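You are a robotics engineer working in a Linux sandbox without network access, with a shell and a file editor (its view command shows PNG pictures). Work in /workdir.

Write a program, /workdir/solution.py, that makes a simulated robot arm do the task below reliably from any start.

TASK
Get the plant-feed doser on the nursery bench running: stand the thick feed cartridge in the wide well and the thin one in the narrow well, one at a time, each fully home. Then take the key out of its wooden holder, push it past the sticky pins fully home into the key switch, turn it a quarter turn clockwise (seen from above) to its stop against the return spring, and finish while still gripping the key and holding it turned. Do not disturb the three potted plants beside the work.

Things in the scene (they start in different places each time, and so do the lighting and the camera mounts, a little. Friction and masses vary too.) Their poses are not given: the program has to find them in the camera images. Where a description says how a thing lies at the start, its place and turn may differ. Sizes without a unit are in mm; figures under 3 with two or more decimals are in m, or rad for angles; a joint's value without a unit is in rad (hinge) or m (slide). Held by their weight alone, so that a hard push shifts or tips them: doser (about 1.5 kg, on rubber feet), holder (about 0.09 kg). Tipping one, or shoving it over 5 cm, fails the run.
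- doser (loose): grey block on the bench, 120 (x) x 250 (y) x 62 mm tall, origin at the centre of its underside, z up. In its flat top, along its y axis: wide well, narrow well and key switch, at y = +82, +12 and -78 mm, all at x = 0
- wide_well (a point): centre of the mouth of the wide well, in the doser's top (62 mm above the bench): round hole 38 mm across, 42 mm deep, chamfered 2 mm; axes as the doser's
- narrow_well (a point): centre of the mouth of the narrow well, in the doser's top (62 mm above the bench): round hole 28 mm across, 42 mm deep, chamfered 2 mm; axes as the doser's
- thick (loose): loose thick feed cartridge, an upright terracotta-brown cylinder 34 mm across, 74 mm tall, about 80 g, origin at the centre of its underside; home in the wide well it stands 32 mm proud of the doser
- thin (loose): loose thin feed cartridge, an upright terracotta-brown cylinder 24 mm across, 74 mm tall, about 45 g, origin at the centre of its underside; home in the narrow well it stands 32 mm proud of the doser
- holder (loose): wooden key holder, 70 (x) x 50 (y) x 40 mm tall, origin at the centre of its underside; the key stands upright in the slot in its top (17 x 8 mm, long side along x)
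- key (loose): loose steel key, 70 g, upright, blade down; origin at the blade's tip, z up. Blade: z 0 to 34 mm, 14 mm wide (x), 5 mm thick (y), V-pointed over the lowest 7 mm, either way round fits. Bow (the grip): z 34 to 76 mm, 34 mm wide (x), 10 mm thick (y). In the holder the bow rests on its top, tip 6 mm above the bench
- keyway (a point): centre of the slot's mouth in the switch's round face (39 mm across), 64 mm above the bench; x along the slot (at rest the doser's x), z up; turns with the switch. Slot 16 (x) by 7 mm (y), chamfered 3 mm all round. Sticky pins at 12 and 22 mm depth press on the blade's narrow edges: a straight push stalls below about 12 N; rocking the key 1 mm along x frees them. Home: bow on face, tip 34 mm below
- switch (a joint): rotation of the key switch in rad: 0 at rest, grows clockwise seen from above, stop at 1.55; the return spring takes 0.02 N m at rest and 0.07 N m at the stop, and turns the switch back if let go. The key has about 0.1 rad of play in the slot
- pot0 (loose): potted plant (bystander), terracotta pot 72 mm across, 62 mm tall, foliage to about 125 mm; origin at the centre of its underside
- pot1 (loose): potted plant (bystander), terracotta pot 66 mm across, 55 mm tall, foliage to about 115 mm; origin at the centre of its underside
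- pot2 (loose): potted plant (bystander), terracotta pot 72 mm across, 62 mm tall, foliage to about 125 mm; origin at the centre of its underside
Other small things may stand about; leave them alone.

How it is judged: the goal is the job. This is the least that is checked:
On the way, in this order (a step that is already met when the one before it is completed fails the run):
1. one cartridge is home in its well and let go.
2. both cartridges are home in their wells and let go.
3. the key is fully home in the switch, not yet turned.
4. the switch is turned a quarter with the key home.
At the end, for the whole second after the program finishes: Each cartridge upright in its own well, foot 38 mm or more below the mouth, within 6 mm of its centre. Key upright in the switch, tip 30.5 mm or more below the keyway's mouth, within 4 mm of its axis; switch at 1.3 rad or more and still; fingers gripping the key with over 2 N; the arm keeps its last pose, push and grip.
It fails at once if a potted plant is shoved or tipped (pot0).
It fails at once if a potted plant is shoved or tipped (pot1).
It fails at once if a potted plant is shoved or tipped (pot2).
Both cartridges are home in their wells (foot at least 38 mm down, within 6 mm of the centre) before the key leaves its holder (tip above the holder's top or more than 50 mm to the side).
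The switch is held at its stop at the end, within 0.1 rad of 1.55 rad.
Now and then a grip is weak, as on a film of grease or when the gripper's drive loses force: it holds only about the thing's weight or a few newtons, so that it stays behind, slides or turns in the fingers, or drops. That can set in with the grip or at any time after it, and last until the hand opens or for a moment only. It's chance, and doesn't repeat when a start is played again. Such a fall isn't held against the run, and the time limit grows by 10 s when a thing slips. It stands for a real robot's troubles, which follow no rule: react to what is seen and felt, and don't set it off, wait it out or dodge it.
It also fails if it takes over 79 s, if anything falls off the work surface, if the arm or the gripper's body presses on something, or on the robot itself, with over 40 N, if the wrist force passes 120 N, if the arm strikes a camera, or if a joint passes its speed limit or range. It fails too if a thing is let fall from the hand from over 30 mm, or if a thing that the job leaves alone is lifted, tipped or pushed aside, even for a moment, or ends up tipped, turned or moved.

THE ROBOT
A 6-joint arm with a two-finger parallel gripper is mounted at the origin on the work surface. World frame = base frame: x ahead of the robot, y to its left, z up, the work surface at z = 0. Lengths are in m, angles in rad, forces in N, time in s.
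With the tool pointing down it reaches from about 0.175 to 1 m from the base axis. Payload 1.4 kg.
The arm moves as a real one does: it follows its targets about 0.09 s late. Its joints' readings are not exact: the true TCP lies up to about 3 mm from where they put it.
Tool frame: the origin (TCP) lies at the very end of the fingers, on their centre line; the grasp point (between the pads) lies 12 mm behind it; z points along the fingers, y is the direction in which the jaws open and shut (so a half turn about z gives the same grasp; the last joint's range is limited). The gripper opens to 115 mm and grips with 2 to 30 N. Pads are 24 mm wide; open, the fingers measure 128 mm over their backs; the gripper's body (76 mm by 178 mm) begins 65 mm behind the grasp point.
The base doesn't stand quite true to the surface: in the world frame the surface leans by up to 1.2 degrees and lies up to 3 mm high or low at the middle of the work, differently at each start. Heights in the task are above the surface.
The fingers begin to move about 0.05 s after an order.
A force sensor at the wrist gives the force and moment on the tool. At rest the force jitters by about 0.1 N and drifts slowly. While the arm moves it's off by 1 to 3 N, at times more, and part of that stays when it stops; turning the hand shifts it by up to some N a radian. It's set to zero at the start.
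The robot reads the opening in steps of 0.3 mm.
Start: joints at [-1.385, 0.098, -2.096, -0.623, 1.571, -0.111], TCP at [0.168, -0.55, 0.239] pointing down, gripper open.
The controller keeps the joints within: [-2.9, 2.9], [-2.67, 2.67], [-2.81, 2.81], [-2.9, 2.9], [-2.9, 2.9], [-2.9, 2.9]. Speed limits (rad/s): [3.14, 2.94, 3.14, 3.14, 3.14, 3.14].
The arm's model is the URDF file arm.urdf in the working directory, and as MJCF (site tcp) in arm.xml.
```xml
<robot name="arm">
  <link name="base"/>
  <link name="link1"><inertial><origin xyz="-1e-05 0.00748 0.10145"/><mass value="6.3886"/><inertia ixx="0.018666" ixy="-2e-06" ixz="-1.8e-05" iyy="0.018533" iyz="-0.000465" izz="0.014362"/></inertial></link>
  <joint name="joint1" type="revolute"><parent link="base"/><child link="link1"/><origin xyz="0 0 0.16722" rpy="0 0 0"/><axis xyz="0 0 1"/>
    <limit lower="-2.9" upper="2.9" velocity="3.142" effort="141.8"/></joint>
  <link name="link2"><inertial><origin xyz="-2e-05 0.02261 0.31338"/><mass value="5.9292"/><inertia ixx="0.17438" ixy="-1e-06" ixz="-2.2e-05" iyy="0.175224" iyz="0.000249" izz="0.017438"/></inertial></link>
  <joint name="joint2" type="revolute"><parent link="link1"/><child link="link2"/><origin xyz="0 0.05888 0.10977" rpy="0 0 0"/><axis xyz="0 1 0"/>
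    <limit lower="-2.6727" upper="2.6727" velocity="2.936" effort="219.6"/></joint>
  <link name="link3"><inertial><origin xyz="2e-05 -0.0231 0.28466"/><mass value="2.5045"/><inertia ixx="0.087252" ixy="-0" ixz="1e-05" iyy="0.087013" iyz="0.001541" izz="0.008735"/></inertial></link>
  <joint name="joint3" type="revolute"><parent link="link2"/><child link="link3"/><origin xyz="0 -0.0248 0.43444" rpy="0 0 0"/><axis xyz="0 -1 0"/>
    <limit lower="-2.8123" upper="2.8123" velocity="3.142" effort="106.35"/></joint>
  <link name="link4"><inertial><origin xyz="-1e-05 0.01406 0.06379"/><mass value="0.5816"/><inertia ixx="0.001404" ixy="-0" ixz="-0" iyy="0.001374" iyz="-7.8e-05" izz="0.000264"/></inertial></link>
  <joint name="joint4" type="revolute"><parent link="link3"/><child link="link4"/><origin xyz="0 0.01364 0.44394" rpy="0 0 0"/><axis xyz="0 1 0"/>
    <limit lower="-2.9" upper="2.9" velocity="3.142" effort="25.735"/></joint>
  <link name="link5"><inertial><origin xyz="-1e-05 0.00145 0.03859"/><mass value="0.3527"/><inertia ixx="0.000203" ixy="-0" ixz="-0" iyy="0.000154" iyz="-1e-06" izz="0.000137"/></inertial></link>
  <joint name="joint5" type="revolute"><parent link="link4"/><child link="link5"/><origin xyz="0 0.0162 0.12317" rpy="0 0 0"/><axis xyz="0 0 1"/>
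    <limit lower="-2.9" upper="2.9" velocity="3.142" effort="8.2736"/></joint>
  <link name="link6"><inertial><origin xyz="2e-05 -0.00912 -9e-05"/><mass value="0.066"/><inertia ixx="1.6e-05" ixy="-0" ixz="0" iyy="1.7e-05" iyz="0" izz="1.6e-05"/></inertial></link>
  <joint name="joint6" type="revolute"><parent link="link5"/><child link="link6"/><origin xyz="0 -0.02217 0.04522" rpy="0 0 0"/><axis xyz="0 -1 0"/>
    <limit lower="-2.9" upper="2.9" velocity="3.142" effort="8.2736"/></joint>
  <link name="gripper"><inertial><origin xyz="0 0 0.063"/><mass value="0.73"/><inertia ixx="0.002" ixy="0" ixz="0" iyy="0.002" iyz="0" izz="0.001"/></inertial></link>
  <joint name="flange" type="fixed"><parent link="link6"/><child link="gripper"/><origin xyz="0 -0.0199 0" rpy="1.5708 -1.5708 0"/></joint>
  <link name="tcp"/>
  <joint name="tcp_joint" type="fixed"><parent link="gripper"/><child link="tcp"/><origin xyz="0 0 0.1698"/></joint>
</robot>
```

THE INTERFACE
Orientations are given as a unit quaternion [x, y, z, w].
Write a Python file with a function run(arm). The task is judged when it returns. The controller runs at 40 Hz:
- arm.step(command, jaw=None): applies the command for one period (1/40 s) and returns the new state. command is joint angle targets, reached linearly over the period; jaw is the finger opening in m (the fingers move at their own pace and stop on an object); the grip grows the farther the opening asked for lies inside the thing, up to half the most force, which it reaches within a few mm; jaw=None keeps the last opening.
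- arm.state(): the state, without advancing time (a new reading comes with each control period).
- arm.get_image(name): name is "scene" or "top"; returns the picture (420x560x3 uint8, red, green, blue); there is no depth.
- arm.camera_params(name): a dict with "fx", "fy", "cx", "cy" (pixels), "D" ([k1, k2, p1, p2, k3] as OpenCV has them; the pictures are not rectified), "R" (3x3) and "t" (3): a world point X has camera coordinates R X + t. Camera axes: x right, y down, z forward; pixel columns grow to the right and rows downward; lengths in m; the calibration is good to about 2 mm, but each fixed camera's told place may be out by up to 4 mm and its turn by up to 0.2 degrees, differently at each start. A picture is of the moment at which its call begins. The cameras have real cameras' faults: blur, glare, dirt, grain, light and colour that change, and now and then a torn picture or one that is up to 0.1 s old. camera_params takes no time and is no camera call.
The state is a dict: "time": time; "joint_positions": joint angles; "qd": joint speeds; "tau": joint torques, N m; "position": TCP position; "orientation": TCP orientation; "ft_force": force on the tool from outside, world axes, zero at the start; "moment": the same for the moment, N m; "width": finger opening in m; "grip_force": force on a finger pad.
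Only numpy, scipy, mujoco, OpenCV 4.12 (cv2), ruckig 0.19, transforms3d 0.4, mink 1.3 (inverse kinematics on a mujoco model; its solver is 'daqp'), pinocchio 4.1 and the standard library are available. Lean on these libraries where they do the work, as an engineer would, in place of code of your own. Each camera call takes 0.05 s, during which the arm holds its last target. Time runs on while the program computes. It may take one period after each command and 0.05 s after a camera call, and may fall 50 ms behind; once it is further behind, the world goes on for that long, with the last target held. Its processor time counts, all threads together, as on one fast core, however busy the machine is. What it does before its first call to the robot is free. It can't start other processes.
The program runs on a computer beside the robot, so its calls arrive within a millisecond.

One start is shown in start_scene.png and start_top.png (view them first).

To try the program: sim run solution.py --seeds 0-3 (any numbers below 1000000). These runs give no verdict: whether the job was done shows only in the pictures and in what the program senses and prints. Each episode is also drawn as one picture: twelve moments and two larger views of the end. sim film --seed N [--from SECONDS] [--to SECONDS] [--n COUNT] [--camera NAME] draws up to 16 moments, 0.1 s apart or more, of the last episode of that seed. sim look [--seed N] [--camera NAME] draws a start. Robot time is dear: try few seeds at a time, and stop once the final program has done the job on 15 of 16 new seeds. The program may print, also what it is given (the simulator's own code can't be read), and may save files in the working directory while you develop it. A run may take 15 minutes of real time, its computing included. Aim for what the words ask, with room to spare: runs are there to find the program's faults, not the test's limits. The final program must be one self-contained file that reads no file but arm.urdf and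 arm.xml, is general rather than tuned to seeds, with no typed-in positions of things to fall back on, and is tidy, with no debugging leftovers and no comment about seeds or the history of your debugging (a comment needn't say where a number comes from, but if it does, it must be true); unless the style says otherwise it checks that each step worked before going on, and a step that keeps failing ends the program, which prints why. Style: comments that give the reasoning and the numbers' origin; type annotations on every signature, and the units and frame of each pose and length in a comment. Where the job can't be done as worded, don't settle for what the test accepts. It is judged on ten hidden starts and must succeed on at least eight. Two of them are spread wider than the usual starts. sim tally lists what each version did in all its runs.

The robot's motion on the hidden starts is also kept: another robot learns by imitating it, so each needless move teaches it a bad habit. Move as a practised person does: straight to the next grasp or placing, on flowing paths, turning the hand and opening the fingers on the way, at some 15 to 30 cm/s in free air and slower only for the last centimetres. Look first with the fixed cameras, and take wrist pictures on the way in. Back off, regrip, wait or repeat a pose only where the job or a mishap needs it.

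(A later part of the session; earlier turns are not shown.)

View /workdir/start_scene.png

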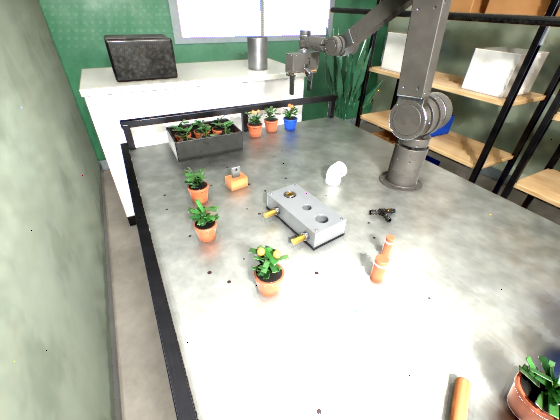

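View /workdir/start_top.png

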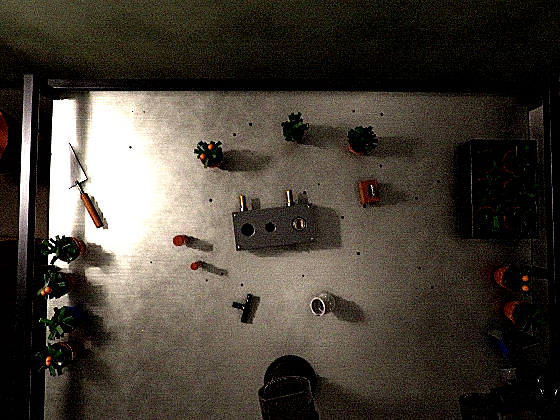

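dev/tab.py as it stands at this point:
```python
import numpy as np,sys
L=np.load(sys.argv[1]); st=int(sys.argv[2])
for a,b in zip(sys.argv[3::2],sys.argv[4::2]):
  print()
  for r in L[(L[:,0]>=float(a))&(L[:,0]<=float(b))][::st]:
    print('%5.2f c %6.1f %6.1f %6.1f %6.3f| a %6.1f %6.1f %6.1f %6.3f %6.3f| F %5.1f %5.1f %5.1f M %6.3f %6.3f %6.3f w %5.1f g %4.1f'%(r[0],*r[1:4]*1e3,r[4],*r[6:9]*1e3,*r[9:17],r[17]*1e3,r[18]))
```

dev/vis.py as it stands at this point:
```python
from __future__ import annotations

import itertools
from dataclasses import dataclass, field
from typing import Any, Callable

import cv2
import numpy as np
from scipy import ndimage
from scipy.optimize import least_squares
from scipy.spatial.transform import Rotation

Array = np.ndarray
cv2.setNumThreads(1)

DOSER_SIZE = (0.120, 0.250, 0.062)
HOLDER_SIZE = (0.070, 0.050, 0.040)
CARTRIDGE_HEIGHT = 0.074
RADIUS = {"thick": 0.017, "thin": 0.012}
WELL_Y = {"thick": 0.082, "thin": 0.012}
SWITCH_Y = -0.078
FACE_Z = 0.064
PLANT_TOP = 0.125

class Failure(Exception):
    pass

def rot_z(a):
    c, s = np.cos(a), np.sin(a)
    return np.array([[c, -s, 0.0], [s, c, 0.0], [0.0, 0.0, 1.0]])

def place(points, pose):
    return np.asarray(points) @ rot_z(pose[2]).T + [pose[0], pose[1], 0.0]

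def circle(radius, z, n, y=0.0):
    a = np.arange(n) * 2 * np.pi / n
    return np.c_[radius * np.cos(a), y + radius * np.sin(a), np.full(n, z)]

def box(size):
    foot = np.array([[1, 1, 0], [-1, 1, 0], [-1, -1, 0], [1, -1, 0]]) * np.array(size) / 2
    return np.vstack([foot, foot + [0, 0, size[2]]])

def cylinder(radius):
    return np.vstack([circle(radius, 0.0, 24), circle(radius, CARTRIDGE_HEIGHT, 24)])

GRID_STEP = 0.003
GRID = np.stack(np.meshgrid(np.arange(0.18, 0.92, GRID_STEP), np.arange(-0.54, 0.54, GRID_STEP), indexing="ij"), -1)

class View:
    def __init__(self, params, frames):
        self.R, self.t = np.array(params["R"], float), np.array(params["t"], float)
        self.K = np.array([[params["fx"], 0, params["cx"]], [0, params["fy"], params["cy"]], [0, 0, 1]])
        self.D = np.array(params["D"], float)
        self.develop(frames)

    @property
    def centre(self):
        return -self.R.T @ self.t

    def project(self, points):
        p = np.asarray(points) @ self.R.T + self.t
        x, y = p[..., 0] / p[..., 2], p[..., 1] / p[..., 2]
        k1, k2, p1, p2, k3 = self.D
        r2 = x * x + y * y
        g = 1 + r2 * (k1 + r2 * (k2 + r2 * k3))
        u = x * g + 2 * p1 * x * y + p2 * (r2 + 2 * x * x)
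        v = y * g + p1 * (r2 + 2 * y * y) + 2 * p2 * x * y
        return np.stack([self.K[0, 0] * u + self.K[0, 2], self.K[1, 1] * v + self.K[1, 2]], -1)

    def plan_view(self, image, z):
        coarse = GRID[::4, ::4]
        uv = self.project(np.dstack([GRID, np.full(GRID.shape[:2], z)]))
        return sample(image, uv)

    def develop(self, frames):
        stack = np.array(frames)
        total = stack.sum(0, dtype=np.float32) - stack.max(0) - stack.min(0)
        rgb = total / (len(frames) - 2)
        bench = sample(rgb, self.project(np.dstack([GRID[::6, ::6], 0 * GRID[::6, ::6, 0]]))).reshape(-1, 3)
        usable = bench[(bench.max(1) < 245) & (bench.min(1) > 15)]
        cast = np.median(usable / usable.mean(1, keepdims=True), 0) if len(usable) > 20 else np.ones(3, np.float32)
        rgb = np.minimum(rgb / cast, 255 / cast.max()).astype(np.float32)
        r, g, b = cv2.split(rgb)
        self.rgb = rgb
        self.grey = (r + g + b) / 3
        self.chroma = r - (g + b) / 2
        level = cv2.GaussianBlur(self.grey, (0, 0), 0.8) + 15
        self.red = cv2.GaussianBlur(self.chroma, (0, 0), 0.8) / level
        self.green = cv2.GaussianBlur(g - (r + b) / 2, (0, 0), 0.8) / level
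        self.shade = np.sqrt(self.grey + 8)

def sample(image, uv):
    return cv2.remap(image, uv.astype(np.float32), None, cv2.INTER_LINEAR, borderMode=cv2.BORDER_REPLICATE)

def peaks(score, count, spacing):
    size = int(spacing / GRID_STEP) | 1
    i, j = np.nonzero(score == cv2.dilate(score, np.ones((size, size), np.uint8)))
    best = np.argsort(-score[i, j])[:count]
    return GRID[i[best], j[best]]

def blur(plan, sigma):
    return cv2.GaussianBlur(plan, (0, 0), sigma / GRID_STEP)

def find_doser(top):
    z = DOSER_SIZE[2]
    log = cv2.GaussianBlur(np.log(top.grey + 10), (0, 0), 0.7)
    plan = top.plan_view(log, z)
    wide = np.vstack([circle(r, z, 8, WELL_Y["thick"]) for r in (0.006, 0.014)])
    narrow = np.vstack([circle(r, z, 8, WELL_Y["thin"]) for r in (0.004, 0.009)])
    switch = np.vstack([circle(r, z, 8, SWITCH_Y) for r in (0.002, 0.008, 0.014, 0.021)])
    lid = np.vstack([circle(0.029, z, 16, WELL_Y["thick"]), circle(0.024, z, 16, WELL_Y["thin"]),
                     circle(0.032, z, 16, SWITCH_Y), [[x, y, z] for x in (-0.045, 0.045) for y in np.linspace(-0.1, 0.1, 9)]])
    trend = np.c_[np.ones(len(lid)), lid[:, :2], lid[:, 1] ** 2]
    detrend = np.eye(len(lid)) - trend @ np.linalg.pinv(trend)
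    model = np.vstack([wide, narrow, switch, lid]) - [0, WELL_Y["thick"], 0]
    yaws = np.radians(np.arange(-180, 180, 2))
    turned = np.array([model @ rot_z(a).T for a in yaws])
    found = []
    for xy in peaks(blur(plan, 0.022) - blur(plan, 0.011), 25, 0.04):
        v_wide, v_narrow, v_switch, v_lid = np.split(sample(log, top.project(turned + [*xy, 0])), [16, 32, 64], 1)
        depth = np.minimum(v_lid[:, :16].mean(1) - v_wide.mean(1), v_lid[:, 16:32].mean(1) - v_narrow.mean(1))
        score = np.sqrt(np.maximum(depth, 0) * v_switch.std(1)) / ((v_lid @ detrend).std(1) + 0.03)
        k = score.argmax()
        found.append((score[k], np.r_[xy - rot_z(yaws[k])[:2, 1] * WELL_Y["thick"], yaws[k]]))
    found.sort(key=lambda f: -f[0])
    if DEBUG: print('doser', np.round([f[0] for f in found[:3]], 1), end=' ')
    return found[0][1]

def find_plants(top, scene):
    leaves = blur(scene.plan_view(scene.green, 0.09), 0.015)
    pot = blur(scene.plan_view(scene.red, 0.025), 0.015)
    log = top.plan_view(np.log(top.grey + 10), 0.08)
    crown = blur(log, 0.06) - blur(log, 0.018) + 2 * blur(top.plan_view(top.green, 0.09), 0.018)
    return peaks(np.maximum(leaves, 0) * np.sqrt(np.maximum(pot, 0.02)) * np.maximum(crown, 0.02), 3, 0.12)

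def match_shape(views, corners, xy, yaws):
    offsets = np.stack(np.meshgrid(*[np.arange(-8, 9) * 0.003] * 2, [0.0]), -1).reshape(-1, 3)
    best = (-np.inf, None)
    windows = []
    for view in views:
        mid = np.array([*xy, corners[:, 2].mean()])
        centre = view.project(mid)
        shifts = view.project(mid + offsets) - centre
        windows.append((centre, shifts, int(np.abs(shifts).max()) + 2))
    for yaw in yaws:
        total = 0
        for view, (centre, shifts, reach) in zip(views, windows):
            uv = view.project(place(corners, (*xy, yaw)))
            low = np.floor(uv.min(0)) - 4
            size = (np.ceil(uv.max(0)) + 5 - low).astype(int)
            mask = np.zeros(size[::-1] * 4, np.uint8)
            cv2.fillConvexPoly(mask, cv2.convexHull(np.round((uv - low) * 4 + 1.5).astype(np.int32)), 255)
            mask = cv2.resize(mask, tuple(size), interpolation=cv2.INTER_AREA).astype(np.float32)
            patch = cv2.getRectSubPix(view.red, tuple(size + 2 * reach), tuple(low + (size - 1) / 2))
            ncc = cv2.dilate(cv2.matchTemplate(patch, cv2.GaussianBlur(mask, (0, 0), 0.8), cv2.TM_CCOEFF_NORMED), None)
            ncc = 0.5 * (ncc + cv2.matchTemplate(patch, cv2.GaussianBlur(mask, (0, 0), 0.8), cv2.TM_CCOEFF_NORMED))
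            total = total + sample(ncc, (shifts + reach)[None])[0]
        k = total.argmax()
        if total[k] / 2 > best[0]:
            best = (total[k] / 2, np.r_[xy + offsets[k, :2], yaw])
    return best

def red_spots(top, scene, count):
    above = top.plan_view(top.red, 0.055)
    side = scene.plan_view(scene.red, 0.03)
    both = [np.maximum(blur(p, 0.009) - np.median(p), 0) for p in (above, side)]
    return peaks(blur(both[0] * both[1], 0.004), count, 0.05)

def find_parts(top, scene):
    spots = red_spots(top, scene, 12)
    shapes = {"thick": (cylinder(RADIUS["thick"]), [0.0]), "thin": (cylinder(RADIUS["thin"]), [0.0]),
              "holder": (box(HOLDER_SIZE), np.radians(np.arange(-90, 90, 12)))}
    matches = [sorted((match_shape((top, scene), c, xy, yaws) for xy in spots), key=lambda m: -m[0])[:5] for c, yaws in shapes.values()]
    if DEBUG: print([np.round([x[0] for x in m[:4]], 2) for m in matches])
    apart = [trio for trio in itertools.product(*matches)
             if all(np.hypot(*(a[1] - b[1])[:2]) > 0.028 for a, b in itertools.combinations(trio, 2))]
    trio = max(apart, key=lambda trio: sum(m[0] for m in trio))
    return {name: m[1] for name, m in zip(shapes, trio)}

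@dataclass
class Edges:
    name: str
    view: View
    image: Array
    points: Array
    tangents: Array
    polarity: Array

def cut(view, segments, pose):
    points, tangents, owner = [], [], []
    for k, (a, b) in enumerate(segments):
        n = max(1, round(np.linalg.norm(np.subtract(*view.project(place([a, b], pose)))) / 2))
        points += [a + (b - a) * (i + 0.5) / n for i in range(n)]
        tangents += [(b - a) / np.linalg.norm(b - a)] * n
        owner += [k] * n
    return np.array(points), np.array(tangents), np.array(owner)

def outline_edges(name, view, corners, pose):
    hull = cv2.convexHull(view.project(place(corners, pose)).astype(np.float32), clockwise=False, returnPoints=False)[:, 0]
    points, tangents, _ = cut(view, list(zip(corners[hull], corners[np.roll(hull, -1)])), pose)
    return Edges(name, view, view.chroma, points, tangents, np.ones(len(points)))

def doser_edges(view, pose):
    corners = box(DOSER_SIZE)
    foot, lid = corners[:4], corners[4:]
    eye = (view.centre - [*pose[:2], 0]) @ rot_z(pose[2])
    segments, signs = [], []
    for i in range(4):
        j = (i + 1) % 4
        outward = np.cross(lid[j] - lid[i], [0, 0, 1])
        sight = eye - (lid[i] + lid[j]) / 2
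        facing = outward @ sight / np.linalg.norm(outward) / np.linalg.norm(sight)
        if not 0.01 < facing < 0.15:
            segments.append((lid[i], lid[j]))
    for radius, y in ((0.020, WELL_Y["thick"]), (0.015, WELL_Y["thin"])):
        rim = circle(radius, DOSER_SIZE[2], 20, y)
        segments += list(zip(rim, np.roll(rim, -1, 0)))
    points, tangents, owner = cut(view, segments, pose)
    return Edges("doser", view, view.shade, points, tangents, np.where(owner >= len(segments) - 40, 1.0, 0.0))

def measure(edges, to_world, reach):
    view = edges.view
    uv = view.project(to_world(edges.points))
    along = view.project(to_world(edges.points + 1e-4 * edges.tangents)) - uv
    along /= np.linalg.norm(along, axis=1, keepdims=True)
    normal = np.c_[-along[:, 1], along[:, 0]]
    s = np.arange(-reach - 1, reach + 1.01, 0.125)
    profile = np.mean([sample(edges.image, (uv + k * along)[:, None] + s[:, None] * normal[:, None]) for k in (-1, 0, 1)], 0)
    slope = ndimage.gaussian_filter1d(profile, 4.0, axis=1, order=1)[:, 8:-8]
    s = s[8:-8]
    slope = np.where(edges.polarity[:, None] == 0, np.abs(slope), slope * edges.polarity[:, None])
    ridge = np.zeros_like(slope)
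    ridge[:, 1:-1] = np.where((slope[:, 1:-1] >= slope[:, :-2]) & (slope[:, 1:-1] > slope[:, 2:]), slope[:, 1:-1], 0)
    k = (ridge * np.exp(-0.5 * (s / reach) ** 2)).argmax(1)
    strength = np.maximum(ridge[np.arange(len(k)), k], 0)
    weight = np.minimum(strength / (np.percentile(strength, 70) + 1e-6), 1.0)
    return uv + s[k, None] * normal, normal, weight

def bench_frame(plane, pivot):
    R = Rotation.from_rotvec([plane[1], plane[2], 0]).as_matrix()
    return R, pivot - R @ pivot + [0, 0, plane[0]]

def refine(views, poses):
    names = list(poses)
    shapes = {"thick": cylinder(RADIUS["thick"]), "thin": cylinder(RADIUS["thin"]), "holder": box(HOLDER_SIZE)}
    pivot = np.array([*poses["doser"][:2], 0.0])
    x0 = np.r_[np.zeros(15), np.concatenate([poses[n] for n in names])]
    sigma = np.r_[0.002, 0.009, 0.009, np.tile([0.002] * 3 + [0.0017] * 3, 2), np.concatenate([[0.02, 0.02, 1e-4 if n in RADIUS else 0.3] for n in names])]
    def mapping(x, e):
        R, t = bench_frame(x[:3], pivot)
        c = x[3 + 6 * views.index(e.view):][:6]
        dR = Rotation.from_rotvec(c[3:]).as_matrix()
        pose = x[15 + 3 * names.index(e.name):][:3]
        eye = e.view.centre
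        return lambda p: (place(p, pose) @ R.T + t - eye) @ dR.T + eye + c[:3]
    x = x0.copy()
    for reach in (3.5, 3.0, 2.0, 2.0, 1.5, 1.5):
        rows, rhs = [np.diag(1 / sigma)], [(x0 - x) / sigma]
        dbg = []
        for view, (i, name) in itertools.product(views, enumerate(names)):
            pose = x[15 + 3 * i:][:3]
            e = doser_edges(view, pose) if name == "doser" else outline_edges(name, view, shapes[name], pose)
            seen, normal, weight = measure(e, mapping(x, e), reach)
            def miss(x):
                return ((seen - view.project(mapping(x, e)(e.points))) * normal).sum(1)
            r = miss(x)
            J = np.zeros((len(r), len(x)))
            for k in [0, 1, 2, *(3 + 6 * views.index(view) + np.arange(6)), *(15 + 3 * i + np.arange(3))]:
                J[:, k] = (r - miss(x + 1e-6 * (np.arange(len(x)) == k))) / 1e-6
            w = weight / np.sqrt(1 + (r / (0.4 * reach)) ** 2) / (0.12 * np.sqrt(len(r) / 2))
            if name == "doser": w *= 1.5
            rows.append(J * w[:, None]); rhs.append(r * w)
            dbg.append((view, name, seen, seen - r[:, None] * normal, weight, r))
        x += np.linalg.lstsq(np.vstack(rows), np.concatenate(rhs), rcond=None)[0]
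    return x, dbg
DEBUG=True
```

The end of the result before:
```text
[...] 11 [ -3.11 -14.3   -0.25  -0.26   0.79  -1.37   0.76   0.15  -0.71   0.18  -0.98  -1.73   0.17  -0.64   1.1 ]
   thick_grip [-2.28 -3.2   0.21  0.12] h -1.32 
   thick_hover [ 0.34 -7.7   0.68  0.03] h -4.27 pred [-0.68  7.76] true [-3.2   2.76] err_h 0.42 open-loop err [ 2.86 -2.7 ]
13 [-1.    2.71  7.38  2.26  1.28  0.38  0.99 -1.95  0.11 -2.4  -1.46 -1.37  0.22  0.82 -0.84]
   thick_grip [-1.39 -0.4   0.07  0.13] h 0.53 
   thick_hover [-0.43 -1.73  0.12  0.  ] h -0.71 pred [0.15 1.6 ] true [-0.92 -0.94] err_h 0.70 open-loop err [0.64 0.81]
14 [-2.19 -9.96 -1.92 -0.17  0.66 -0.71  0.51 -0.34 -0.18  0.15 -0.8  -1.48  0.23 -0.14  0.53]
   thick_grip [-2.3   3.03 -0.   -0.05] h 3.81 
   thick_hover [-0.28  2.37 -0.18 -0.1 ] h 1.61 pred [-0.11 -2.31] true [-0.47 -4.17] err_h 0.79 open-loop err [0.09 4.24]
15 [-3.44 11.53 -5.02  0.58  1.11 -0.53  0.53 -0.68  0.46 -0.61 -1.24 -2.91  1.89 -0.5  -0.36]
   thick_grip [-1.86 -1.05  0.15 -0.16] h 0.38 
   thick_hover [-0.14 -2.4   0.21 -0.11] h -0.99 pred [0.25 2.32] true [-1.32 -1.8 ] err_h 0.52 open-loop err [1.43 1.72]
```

```bash
cd /workdir; python - <<'E'
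import pickle,numpy as np
for s in (2,4,6,7,8,9,11,13,14,15):
    L=pickle.load(open(f'data/c{s}.pkl','rb'))['log']; np.save(f'data/log{s}.npy',L)
    m=(L[:,19]<0.03); g=L[m,18][14:]; print(s,g.min(),g.max())
E
python dev/tab.py data/log4.npy 2 5.6 8.2;python dev/tab.py data/log8.npy 2 8.5 9.3; sim film --seed 4 --from 6 --to 9 --n 12
```

View /workdir/pics/part_4_0.png

```text
2 14.959844648838043 15.013726651668549
4 0.0 9.73287310052001
6 14.994004368782043 15.016268938779831
7 14.98406857252121 15.014829486608505
8 14.979505240917206 15.028515458106995
9 14.992783069610596 15.01800075173378
11 14.966548830270767 15.020359307527542
13 14.974670559167862 15.025312006473541
14 14.981967061758041 15.019577443599701
15 14.986947476863861 15.01314327120781

 5.60 c  548.4  418.9   52.8 -0.337| a  546.1  418.1   52.7 -0.337  0.003| F   0.9   0.0  -0.5 M  0.005 -0.022  0.007 w  60.1 g  0.0
 5.65 c  548.4  418.9   52.2 -0.337| a  546.1  417.8   50.5 -0.337  0.004| F   0.7  -0.1  -0.6 M -0.008 -0.022  0.001 w  60.1 g  0.0
 5.70 c  548.4  418.9   52.0 -0.337| a  546.4  417.9   50.1 -0.337  0.003| F   0.7  -0.4  -0.0 M -0.008 -0.029  0.005 w  60.1 g  0.0
 5.75 c  548.4  418.9   52.0 -0.337| a  547.1  418.2   50.7 -0.337  0.002| F   0.9  -0.2   0.2 M  0.006 -0.034  0.010 w  60.1 g  0.0
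 5.80 c  548.4  418.9   52.0 -0.337| a  547.7  418.5   51.3 -0.337  0.001| F   0.7  -0.3   0.3 M  0.009 -0.035  0.007 w  60.1 g  0.0
 5.85 c  548.4  418.9   52.0 -0.337| a  548.1  418.8   51.8 -0.337  0.000| F   0.4  -0.2   0.0 M -0.006 -0.031  0.009 w  60.1 g  0.0
 5.90 c  548.4  418.9   52.0 -0.337| a  548.3  418.9   52.2 -0.337 -0.000| F   0.6  -0.4   0.1 M  0.004 -0.030 -0.000 w  60.1 g  0.0
 5.95 c  548.4  418.9   52.0 -0.337| a  548.4  419.0   52.4 -0.337 -0.000| F   0.5  -0.3  -0.0 M  0.004 -0.036  0.006 w  60.1 g  0.0
 6.00 c  548.4  418.9   52.0 -0.337| a  548.4  419.0   52.4 -0.337 -0.000| F   0.6  -0.3  -0.1 M -0.002 -0.029 -0.002 w  58.8 g  0.0
 6.05 c  548.4  418.9   52.0 -0.337| a  548.4  419.0   52.4 -0.337 -0.000| F   0.6  -0.2  -0.0 M  0.002 -0.025  0.011 w  53.5 g  0.0
 6.10 c  548.4  418.9   52.0 -0.337| a  548.4  419.0   52.4 -0.337 -0.000| F   0.5  -0.1  -0.1 M  0.006 -0.023 -0.004 w  46.6 g  0.0
 6.15 c  548.4  418.9   52.0 -0.337| a  548.4  419.0   52.4 -0.337 -0.000| F   0.6  -0.2  -0.1 M  0.002 -0.027  0.010 w  38.8 g  0.0
 6.20 c  548.4  418.9   52.0 -0.337| a  548.4  419.0   52.4 -0.337 -0.000| F   0.6  -0.2  -0.1 M  0.005 -0.036  0.002 w  33.8 g 15.0
 6.25 c  548.4  418.9   52.0 -0.337| a  548.4  419.0   52.4 -0.337 -0.000| F   0.4  -0.5  -0.3 M -0.033 -0.012  0.004 w  33.8 g 15.0
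 6.60 c  548.4  418.9   52.0 -0.337| a  548.5  419.0   52.5 -0.337 -0.000| F   0.5  -0.3  -0.3 M -0.020 -0.005  0.001 w  33.8 g  4.8
 6.65 c  548.4  418.9   52.8 -0.337| a  548.5  419.0   52.5 -0.337 -0.000| F   0.5  -0.3  -0.3 M -0.033 -0.008  0.001 w  33.8 g  4.8
 6.70 c  548.4  418.9   55.6 -0.337| a  548.5  419.0   52.7 -0.337 -0.001| F   0.6  -0.5  -0.7 M -0.039 -0.011  0.007 w  33.8 g  4.8
 6.75 c  548.4  418.9   61.2 -0.337| a  548.3  418.9   53.6 -0.337  0.000| F   0.5  -0.0  -1.0 M  0.028 -0.053  0.015 w  33.8 g  4.8
 6.80 c  548.4  418.9   69.5 -0.337| a  547.9  418.6   56.3 -0.337  0.002| F   0.4   0.4  -1.8 M  0.020 -0.047  0.004 w  33.8 g  4.8
 6.85 c  548.4  418.9   80.6 -0.337| a  547.5  418.3   62.0 -0.337  0.003| F   0.6   0.2  -1.8 M  0.021 -0.052  0.008 w  33.8 g  4.8
 6.90 c  548.4  418.9   93.8 -0.337| a  547.2  418.2   71.0 -0.337  0.004| F   1.3   0.4  -1.3 M  0.027 -0.053  0.011 w  33.8 g  4.8
 6.95 c  548.4  418.9  107.7 -0.337| a  547.1  418.0   83.0 -0.337  0.004| F   1.4   0.3   0.0 M -0.018 -0.038  0.002 w  30.1 g  0.0
 7.00 c  548.5  418.2  121.1 -0.337| a  547.4  418.1   97.4 -0.337  0.003| F   1.4  -0.4  -0.4 M -0.001 -0.027  0.000 w  26.1 g  0.0
 7.05 c  549.3  414.9  133.3 -0.337| a  548.0  418.3  112.9 -0.337  0.001| F   0.7   0.1   0.4 M  0.025 -0.025  0.007 w  24.7 g  0.0
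 7.10 c  550.7  408.7  144.5 -0.337| a  549.2  417.3  128.1 -0.336 -0.002| F   0.0   0.3  -0.0 M  0.052 -0.018  0.017 w  24.2 g  0.0
 7.15 c  552.8  399.7  154.7 -0.337| a  550.9  413.7  141.6 -0.335 -0.004| F   0.6  -0.1   0.1 M  0.069 -0.008  0.008 w  24.2 g  0.0
 7.20 c  555.3  388.9  163.2 -0.337| a  553.0  407.1  153.4 -0.334 -0.005| F  -0.0   0.5   0.3 M  0.063 -0.022  0.009 w  23.9 g  0.0
 7.25 c  558.0  377.1  170.1 -0.337| a  555.5  397.7  163.4 -0.334 -0.006| F   0.4   0.4   0.2 M  0.050 -0.024 -0.000 w  23.9 g  0.0
 7.30 c  560.9  364.7  175.8 -0.337| a  558.1  386.3  171.5 -0.334 -0.006| F   1.7  -0.1   1.1 M  0.026 -0.022  0.004 w  23.9 g  0.0
 7.35 c  563.9  351.8  180.3 -0.337| a  560.7  373.8  177.8 -0.335 -0.006| F   1.1  -0.5   0.6 M  0.016 -0.019  0.003 w  23.9 g  0.0
 7.40 c  566.9  338.7  184.0 -0.337| a  563.4  360.7  182.6 -0.336 -0.006| F   0.5  -0.2   0.5 M  0.003 -0.017  0.003 w  23.9 g  0.0
 7.45 c  570.0  325.4  187.0 -0.337| a  566.3  347.4  186.5 -0.336 -0.005| F   0.3   0.1   0.2 M  0.006 -0.026  0.005 w  23.9 g  0.0
 7.50 c  573.1  312.0  189.4 -0.337| a  569.3  333.9  189.5 -0.336 -0.005| F   0.1  -0.5   0.6 M  0.006 -0.019  0.001 w  23.9 g  0.0
 7.55 c  576.2  298.5  191.3 -0.337| a  572.3  320.4  192.0 -0.336 -0.005| F   0.8  -0.2   0.8 M  0.007 -0.026  0.003 w  23.9 g  0.0
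 7.60 c  579.3  285.0  192.7 -0.337| a  575.4  306.9  194.0 -0.337 -0.005| F   0.8   0.3   1.2 M  0.004 -0.028  0.010 w  23.9 g  0.0
 7.65 c  582.4  271.4  193.7 -0.337| a  578.5  293.3  195.5 -0.337 -0.004| F   0.6   1.1   0.7 M -0.005 -0.030 -0.001 w  23.9 g  0.0
 7.70 c  585.6  257.8  194.3 -0.337| a  581.7  279.7  196.6 -0.337 -0.004| F   1.5   0.1   0.5 M -0.001 -0.031  0.004 w  23.9 g  0.0
 7.75 c  588.7  244.2  194.6 -0.337| a  584.8  266.0  197.4 -0.337 -0.004| F   0.9  -0.4   0.1 M  0.010 -0.025  0.009 w  23.9 g  0.0
 7.80 c  591.9  230.6  194.5 -0.337| a  587.7  252.3  197.6 -0.337 -0.004| F   1.4  -0.4  -0.3 M  0.002 -0.036  0.002 w  23.9 g  0.0
 7.85 c  595.0  217.0  194.2 -0.337| a  590.7  238.7  197.6 -0.337 -0.003| F   0.9  -0.3   0.4 M  0.006 -0.035  0.009 w  23.9 g  0.0
 7.90 c  598.1  203.4  193.5 -0.337| a  593.9  225.0  197.4 -0.337 -0.003| F   1.4   0.8   0.2 M  0.006 -0.027  0.007 w  23.9 g  0.0
 7.95 c  601.3  189.8  192.6 -0.337| a  597.0  211.4  196.9 -0.337 -0.003| F   0.2   1.3  -0.0 M  0.009 -0.031  0.001 w  23.9 g  0.0
 8.00 c  604.4  176.3  191.4 -0.337| a  600.2  197.8  196.2 -0.337 -0.003| F   0.2   1.1   0.2 M  0.005 -0.032 -0.005 w  23.9 g  0.0
 8.05 c  607.5  162.7  189.9 -0.337| a  603.3  184.2  195.1 -0.337 -0.003| F   0.9  -0.6   0.6 M -0.003 -0.024  0.007 w  23.9 g  0.0
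 8.10 c  610.6  149.2  188.1 -0.337| a  606.5  170.7  193.9 -0.337 -0.004| F   0.3  -1.0  -0.8 M  0.002 -0.023 -0.004 w  23.9 g  0.0
 8.15 c  613.7  135.8  186.0 -0.337| a  609.7  157.1  192.9 -0.337 -0.005| F   0.5  -1.6   0.5 M  0.011 -0.025  0.009 w  23.9 g  0.0
 8.20 c  616.8  122.4  183.6 -0.337| a  612.9  143.6  191.5 -0.337 -0.005| F   0.8  -1.2  -0.2 M  0.009 -0.027  0.002 w  23.9 g  0.0

 8.50 c  570.2  137.3  123.5  0.220| a  570.2  137.3  124.2  0.220 -0.000| F   1.4   0.4  -0.7 M  0.006 -0.014 -0.022 w  33.8 g 15.0
 8.55 c  570.2  137.3  122.5  0.220| a  570.3  137.3  124.1  0.220 -0.001| F   1.5   0.3  -0.5 M  0.013 -0.009 -0.009 w  33.8 g 15.0
 8.60 c  570.2  137.3  121.5  0.220| a  570.6  137.4  123.7  0.220 -0.001| F   1.4   0.2  -0.1 M  0.015 -0.004 -0.008 w  33.8 g 15.0
 8.65 c  570.2  137.3  120.5  0.220| a  570.8  137.4  122.9  0.220 -0.002| F   1.5   0.5  -0.5 M  0.016 -0.014 -0.008 w  33.8 g 15.0
 8.70 c  570.2  137.3  119.5  0.220| a  570.9  137.4  121.8  0.220 -0.002| F   1.6   0.3  -0.6 M  0.019 -0.014 -0.022 w  33.8 g 15.0
 8.75 c  570.2  137.3  118.5  0.220| a  570.9  137.4  120.6  0.220 -0.001| F   1.5   0.7  -0.6 M  0.005 -0.019 -0.018 w  33.8 g 15.0
 8.80 c  570.2  137.3  117.5  0.220| a  570.8  137.4  119.3  0.220 -0.001| F   1.6   0.6  -0.6 M  0.004 -0.002 -0.013 w  33.8 g 15.0
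 8.85 c  570.2  137.3  116.5  0.220| a  570.6  137.4  118.1  0.220 -0.000| F   1.6   0.4  -0.9 M  0.012 -0.014 -0.016 w  33.8 g 15.0
 8.90 c  570.2  137.3  115.5  0.220| a  570.4  137.4  117.0  0.220 -0.000| F   1.8   0.7  -0.8 M  0.001 -0.011 -0.013 w  33.8 g 15.0
 8.95 c  570.2  137.3  114.5  0.220| a  570.3  137.3  115.9  0.220  0.000| F   1.8   0.3  -0.8 M  0.016 -0.004 -0.013 w  33.8 g 15.0
 9.00 c  570.2  137.3  113.5  0.220| a  570.3  137.3  114.9  0.220  0.000| F   1.5   0.1   1.1 M  0.012  0.003 -0.018 w  33.8 g 15.0
 9.05 c  570.2  137.3  112.5  0.220| a  570.9  137.4  114.6  0.220 -0.002| F   1.0   0.1   5.4 M  0.032  0.208 -0.004 w  33.8 g 15.0
 9.10 c  570.2  137.3  112.5  0.220| a  571.0  137.3  113.8  0.220 -0.003| F   2.0  -0.8  -0.4 M -0.175 -0.127 -0.014 w  33.8 g 15.0
 9.15 c  570.2  137.3  112.5  0.220| a  570.6  137.1  112.8  0.220 -0.001| F   2.6  -1.1  -0.1 M -0.300 -0.220 -0.013 w  33.8 g 15.0
 9.20 c  570.2  137.3  112.5  0.220| a  570.3  137.1  112.3  0.220  0.000| F   2.8  -1.3  -0.1 M -0.366 -0.324 -0.009 w  33.8 g 15.0
 9.25 c  570.2  137.3  112.5  0.220| a  570.3  137.1  112.2  0.220  0.000| F   2.6  -1.2  -0.4 M -0.388 -0.323 -0.012 w  33.8 g 15.0
 9.30 c  569.8  137.5  113.2  0.220| a  570.3  137.1  112.2  0.220  0.000| F   2.9  -1.3  -0.3 M -0.375 -0.325 -0.003 w  33.8 g 15.0
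picture: /workdir/pics/part_1_4.png
```

```text
The path /workdir/pics/part_4_0.png does not exist. Please provide a valid path.
```

View /workdir/pics/part_1_4.png

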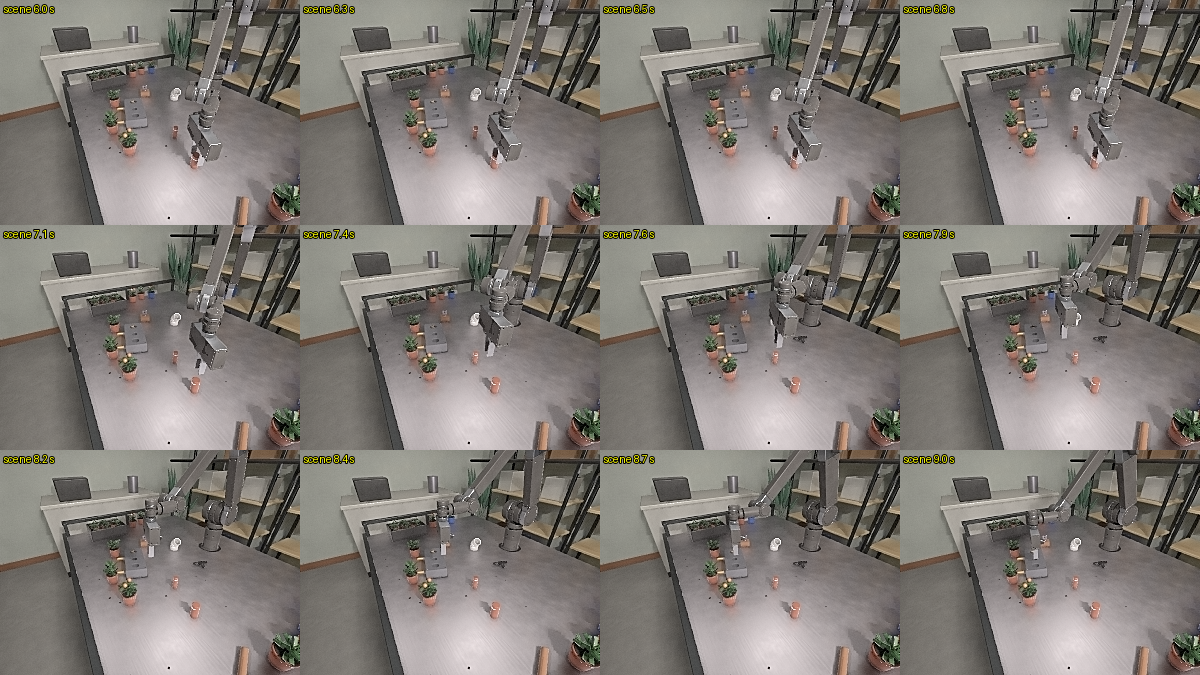

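```bash
cd /workdir; cat > dev/th2.py <<'E'
import sys,pickle,time; sys.path.insert(0,'dev')
import vis; vis.DEBUG=False
from vis import *
np.set_printoptions(suppress=True,linewidth=200,precision=2)
res={}
def footfit(v,name,foot,J,sg):
    e=outline_edges(name,v,cylinder(RADIUS[name]),np.r_[foot[:2],0])
    keep=e.points[:,2]<0.035; e.points,e.tangents,e.polarity=e.points[keep],e.tangents[keep],e.polarity[keep]
    y=np.zeros(len(sg)+1)
    for reach in (3,2,1.5,1.5):
        f=lambda y:(lambda p:p+foot+J@y[:-1])
        seen,nrm,w=measure(e,f(y),reach)
        y=least_squares(lambda y:np.r_[w*(((seen-v.project(f(y)(e.points)))*nrm).sum(1)-0.35-y[-1]*1e3)/0.4,y/np.r_[sg,.0002]],y,x_scale=1e-3).x
    return foot+J@y[:-1]
E=[]
for s in '0 2 3 6 7 8 9 11 13 14 15'.split():
    d=pickle.load(open(f'data/c{s}.pkl','rb'))
    top,scene=[View(d['cam'][n],d['im'][n]) for n in ('top','scene')]
    P={'doser':find_doser(top),**find_parts(top,scene)}
    x,dbg=refine([top,scene],P); R,t=bench_frame(x[:3],np.r_[P['doser'][:2],0]); P=dict(zip(P,x[15:].reshape(-1,3)))
    for v,n,a,b,w,r in dbg:
        if n in RADIUS:
            e=outline_edges(n,v,cylinder(RADIUS[n]),P[n])
            if len(e.points)!=len(r): continue
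            z=e.points[:,2]
            for k,m in (('foot',z<1e-4),('top',z>.0739),('side',(z>1e-4)&(z<.045))):
                res.setdefault((v is top,n,k),[]).append(np.average(r[m],weights=w[m]+1e-6))
        if n=='doser':
            e=doser_edges(v,P[n])
            if len(e.points)!=len(r): continue
            p=e.points
            for k,m in (('+x',p[:,0]>.0599),('-x',p[:,0]<-.0599),('+y',p[:,1]>.1249),('-y',p[:,1]<-.1249),('w+x',(e.polarity>0)&(e.tangents[:,1]>.7)),('w-x',(e.polarity>0)&(e.tangents[:,1]<-.7)),('w+y',(e.polarity>0)&(e.tangents[:,0]<-.7)),('w-y',(e.polarity>0)&(e.tangents[:,0]>.7))):
                if m.any(): res.setdefault((v is top,n,k),[]).append(np.average(r[m],weights=w[m]+1e-6))
    c=x[9:15]; dR=Rotation.from_rotvec(c[3:]).as_matrix(); eye=scene.centre
    def mk(fr):
        v=View(d['cam']['scene'],fr); v.R,v.t=v.R@dR@R, v.R@(dR@(t-eye)+eye+c[:3])+v.t; return v
    name='thick'; st,im=d['snap']['thick_grip']
    ft=lambda st:R.T@(st['position']+Rotation.from_quat(st['orientation']).apply([0,0,.0527])-t)
    p0=np.r_[P[name][:2],0]; I=np.eye(3)[:,:2]; j=rot_z(P['doser'][2])[:,1:2]
    a=footfit(mk(d['im']['scene']),name,p0,I,[.004,.004]); 
    b=footfit(mk(im['scene']),name,p0,I,[.004,.004]); b1=footfit(mk(im['scene']),name,a,j,[.003])
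    s0=(p0+b1-a-ft(st))[:2]
    st,im=d['snap']['thick_hover']; f=ft(st); v=mk(im['scene'])
    h=np.cross(f-v.centre,[0,0,1]); h/=np.linalg.norm(h)
    q=footfit(v,name,f+np.r_[s0,0],np.c_[h,[0,0,1]],[.002,.005]); s1=s0+h[:2]*(h@(q-f-np.r_[s0,0]))
    true=place([0,WELL_Y[name],0],P['doser'])[:2]-d['gt'][name]['c0'][0]
    E.append(np.r_[true,true-s0,true-s1]*1e3)
    print(s,'init foot',(a-p0)[:2]*1e3,'shift(jaw frame)',((b-a)@rot_z(P['doser'][2]))[:2]*1e3,'open/grip/hover err',E[-1])
print(np.mean(E,0),np.std(E,0))
for k,v in res.items(): print(k,np.round([np.mean(v),np.std(v)],2),len(v))
E
python dev/th2.py; python - <<'E'
import numpy as np
np.set_printoptions(suppress=True,linewidth=200,precision=3)
for s in (0,2,4,6,7,8,9,11,13,14,15):
    L=np.load(f'/workdir/data/log{s}.npy'); i=np.argmax(L[:,18]>.2)
    m=(L[:,8]<.135)&(L[:,8]>.116)&(L[:,18]>1)&(np.r_[0,np.diff(L[:,3])]<=0)&(L[:,0]<L[i,0]+3.4)
    print(s,L[i-8:i-2,11:17].mean(0),'move max',np.abs(L[:i-2,11:14]).max(0),'slow sd',L[m,11:17].std(0) if m.any() else '')
E
```

```text
0 init foot [-0.6  -0.25] shift(jaw frame) [ 0.04 -1.85] open/grip/hover err [-0.42 -0.47  0.47  1.36  0.63  1.26]
2 init foot [-0.52 -0.09] shift(jaw frame) [-0.15  1.9 ] open/grip/hover err [2.05 3.23 1.53 1.37 1.12 1.57]
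3 init foot [-0.64 -0.12] shift(jaw frame) [0.34 0.43] open/grip/hover err [3.19 1.37 3.45 1.14 1.79 1.9 ]
6 init foot [0.17 0.41] shift(jaw frame) [-0.1 -0.2] open/grip/hover err [0.8  0.18 0.92 0.45 0.01 1.15]
7 init foot [-1.73 -0.35] shift(jaw frame) [-0.04 -1.07] open/grip/hover err [2.81 0.61 3.28 1.72 0.25 2.96]
8 init foot [-2.17 -1.76] shift(jaw frame) [-0.21  2.12] open/grip/hover err [-2.59  2.36 -1.46  0.56 -1.26  0.43]
9 init foot [-0.63 -0.03] shift(jaw frame) [-0.22  2.61] open/grip/hover err [1.55 4.73 2.22 2.17 2.   2.33]
11 init foot [-0.87  0.05] shift(jaw frame) [-0.09 -3.57] open/grip/hover err [ 2.86 -2.7   4.41  0.65  1.25  2.56]
13 init foot [-1.29 -0.88] shift(jaw frame) [-0.12  0.54] open/grip/hover err [ 0.64  0.81  0.63  0.21 -0.16  0.82]
14 init foot [-0.79 -0.28] shift(jaw frame) [0.22 3.51] open/grip/hover err [0.09 4.24 1.87 1.23 0.58 2.15]
15 init foot [-1.95 -1.44] shift(jaw frame) [0.19 0.49] open/grip/hover err [1.43 1.72 1.94 1.73 0.67 2.39]
[1.13 1.46 1.75 1.14 0.63 1.77] [1.62 2.05 1.55 0.58 0.88 0.76]
(True, 'doser', '+x') [-0.    0.21] 11
(True, 'doser', '-x') [0.07 0.38] 7
(True, 'doser', '+y') [0.01 0.15] 9
(True, 'doser', '-y') [0.18 0.2 ] 11
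(True, 'doser', 'w+x') [-0.09  0.25] 11
(True, 'doser', 'w-x') [-0.17  0.19] 11
(True, 'doser', 'w+y') [0.   0.15] 11
(True, 'doser', 'w-y') [-0.37  0.22] 11
(True, 'thick', 'foot') [0.63 0.43] 11
(True, 'thick', 'top') [0.17 0.09] 11
(True, 'thick', 'side') [0.63 0.27] 11
(True, 'thin', 'foot') [0.07 0.68] 11
(True, 'thin', 'top') [0.12 0.06] 11
(True, 'thin', 'side') [0.3  0.47] 11
(False, 'doser', '-x') [0.06 0.19] 11
(False, 'doser', '+y') [-0.4   0.21] 11
(False, 'doser', '-y') [0.07 0.24] 11
(False, 'doser', 'w+x') [-0.12  0.1 ] 11
(False, 'doser', 'w-x') [-0.31  0.13] 11
(False, 'doser', 'w+y') [-0.28  0.14] 11
(False, 'doser', 'w-y') [-0.32  0.13] 11
(False, 'thick', 'foot') [0.53 0.14] 11
(False, 'thick', 'top') [0.27 0.11] 11
(False, 'thick', 'side') [0.26 0.17] 11
(False, 'thin', 'foot') [0.56 0.17] 11
(False, 'thin', 'top') [0.29 0.12] 11
(False, 'thin', 'side') [0.28 0.19] 11
(False, 'doser', '+x') [0.13 0.14] 6
0 [-1.301 -0.312 -0.033 -0.009  0.029  0.008] move max [2.095 1.556 1.561] slow sd [0.161 0.156 0.323 0.005 0.004 0.004]
2 [-0.043  0.176  0.096 -0.011 -0.005 -0.002] move max [1.55  1.595 1.532] slow sd [0.171 0.143 0.249 0.007 0.007 0.005]
4 [ 0.568 -0.252 -0.032  0.001 -0.026  0.001] move max [1.974 2.065 1.666] slow sd 
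6 [-1.037 -0.177  0.04  -0.     0.009 -0.018] move max [1.805 1.378 1.468] slow sd [0.125 0.169 0.348 0.006 0.005 0.005]
7 [-0.51   0.231  0.056  0.007  0.003  0.005] move max [1.548 2.115 1.514] slow sd [0.144 0.178 0.307 0.011 0.011 0.005]
8 [ 1.507  0.168  0.022  0.011 -0.011 -0.017] move max [2.602 2.161 1.276] slow sd [0.159 0.154 0.261 0.006 0.008 0.005]
9 [-0.497  0.592 -0.168  0.01  -0.019 -0.003] move max [1.438 1.632 1.994] slow sd [0.179 0.119 0.267 0.005 0.005 0.004]
11 [ 0.284 -0.044  0.12   0.01  -0.007  0.001] move max [1.807 1.61  1.793] slow sd [0.146 0.209 0.349 0.01  0.007 0.005]
13 [ 0.343 -0.459  0.062  0.    -0.014  0.012] move max [1.619 1.726 1.335] slow sd [0.213 0.126 0.185 0.006 0.007 0.005]
14 [ 0.087  0.062 -0.113  0.013 -0.008 -0.003] move max [1.475 1.801 1.76 ] slow sd [0.163 0.121 0.353 0.007 0.006 0.005]
15 [-0.42  -0.062  0.2   -0.001 -0.018  0.003] move max [1.792 1.709 1.171] slow sd [0.135 0.217 0.211 0.008 0.009 0.004]
```

```bash
cd /workdir; python - <<'E'
s=open('dev/vis.py').read()
s=s.replace('return np.vstack([circle(radius, 0.0, 24), circle(radius, CARTRIDGE_HEIGHT, 24)])','return np.vstack([circle(radius-V["dr"], V["z0"], 24), circle(radius-V["dr"], CARTRIDGE_HEIGHT-V["z1"], 24)])')
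s=s.replace('if not 0.01 < facing < 0.15:','if not 0.01 < facing < V["facing"]:')
s=s.replace('((0.020, WELL_Y["thick"]), (0.015, WELL_Y["thin"]))','((0.020+V["dw"], WELL_Y["thick"]), (0.015+V["dw"], WELL_Y["thin"]))')
s=s.replace('''    points, tangents, _ = cut(view, list(zip(corners[hull]''','''    if V["disc"] and name in RADIUS and view.centre[2]>1: hull=np.arange(47,23,-1)
    points, tangents, _ = cut(view, list(zip(corners[hull]''')
s=s.replace('''            if name == "doser": w *= 1.5''','''            if name == "doser": w *= 1.5*np.where(e.polarity>0,V["ww"][views.index(view)],V["wl"][views.index(view)])''')
s=s.replace('DEBUG=True','DEBUG=True\nV=dict(dr=0,z0=0,z1=0,facing=.15,dw=0,disc=0,ww=(1,1),wl=(1,1))')
open('dev/vis.py','w').write(s)
s=open('dev/th2.py').read()
s=s.replace("res={}","res={}\nV.update(eval(sys.argv[1]))")
a=s.index("    for v,n,a,b,w,r in dbg"); b=s.index("    c=x[9:15]")
s=s[:a]+s[b:]
s=s.replace("-0.35-y[-1]","-(0 if V['dr'] else .35)-y[-1]")
s=s.replace("s1=s0+h[:2]*(h@(q-f-np.r_[s0,0]))","Rj=rot_z(P['doser'][2])[:2,:2]; C=Rj@np.diag([1.6,.7])**2@Rj.T; s1=s0+C@h[:2]/(h[:2]@C@h[:2]+.5**2)*(h@(q-f-np.r_[s0,0]))")
s=s.replace("np.r_[true,true-s0,true-s1]*1e3","np.r_[true,true-s0,true-s1,d['gt'][name]['z']-.0527-.02+(d['R']@np.r_[P['doser'][:2],0]+d['t']-R@np.r_[P['doser'][:2],0]-t)[2]-(d['R']@p0+d['t']-R@p0-t)[2] if 0 else x[0]]*1e3")
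s=s.replace("    print(s,'init","    if len(sys.argv)>2: print(s,'init")
open('dev/th2.py','w').write(s)
E
export OMP_NUM_THREADS=1 OPENBLAS_NUM_THREADS=1
B="dr=.0007,z0=.0013,z1=.0004"
for v in "" "$B" "$B,disc=1" "$B,dw=.0007" "$B,dw=.0007,facing=2" "$B,dw=.0007,facing=2,disc=1" "$B,dw=.0007,facing=2,disc=1,ww=(.3,1)" "$B,dw=.0007,facing=2,disc=1,ww=(1,.3)" "$B,dw=.0007,facing=2,disc=1,wl=(.3,1)"  "$B,dw=.0007,facing=2,disc=1,wl=(1,.3)" "$B,dw=.0007,disc=1,ww=(.3,1)"; do (echo "$(python dev/th2.py "dict($v)") $v") & [ $(jobs -r | wc -l) -ge 4 ] && wait -n; done; wait
```

```text
[ 1.88  2.15  1.2   0.58  0.4   0.8  -1.21] [1.69 2.27 1.34 0.69 0.82 0.68 0.88] dr=.0007,z0=.0013,z1=.0004,dw=.0007
[ 1.99  2.52  1.23  0.92  0.5   1.13 -1.02] [1.7  2.17 1.35 0.68 0.81 0.75 0.85] dr=.0007,z0=.0013,z1=.0004
[ 1.13  1.46  1.75  1.14  0.57  1.43 -1.8 ] [1.62 2.05 1.55 0.58 0.89 0.67 0.94] 
[ 1.84  2.28  1.19  0.64  0.38  0.85 -1.08] [1.8  2.   1.26 0.83 0.86 0.94 0.77] dr=.0007,z0=.0013,z1=.0004,disc=1
[ 1.76  1.63  1.22  0.06  0.42  0.26 -1.17] [1.98 1.84 1.45 1.09 1.01 1.25 0.75] dr=.0007,z0=.0013,z1=.0004,dw=.0007,facing=2,disc=1,ww=(.3,1)
[ 1.95  1.95  1.41  0.33  0.58  0.54 -1.31] [1.66 1.93 1.05 0.81 0.7  0.95 0.78] dr=.0007,z0=.0013,z1=.0004,dw=.0007,facing=2,disc=1
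[ 2.1   2.17  1.45  0.58  0.67  0.8  -1.25] [1.56 2.1  1.14 0.66 0.67 0.74 0.82] dr=.0007,z0=.0013,z1=.0004,dw=.0007,facing=2
[ 1.63  2.    1.06  0.43  0.18  0.65 -1.08] [1.9  1.97 1.24 0.86 0.95 0.99 0.81] dr=.0007,z0=.0013,z1=.0004,dw=.0007,facing=2,disc=1,ww=(1,.3)
[ 1.92  1.85  1.46  0.29  0.58  0.5  -1.57] [1.73 1.94 1.03 0.84 0.76 0.96 0.85] dr=.0007,z0=.0013,z1=.0004,dw=.0007,facing=2,disc=1,wl=(1,.3)
[ 2.29  2.19  1.71  0.59  0.87  0.8  -1.24] [1.59 1.91 0.96 0.79 0.68 0.92 0.78] dr=.0007,z0=.0013,z1=.0004,dw=.0007,facing=2,disc=1,wl=(.3,1)
[ 1.48  1.6   0.9   0.02  0.07  0.23 -1.17] [2.21 1.96 1.78 1.01 1.32 1.13 0.74] dr=.0007,z0=.0013,z1=.0004,dw=.0007,disc=1,ww=(.3,1)
```

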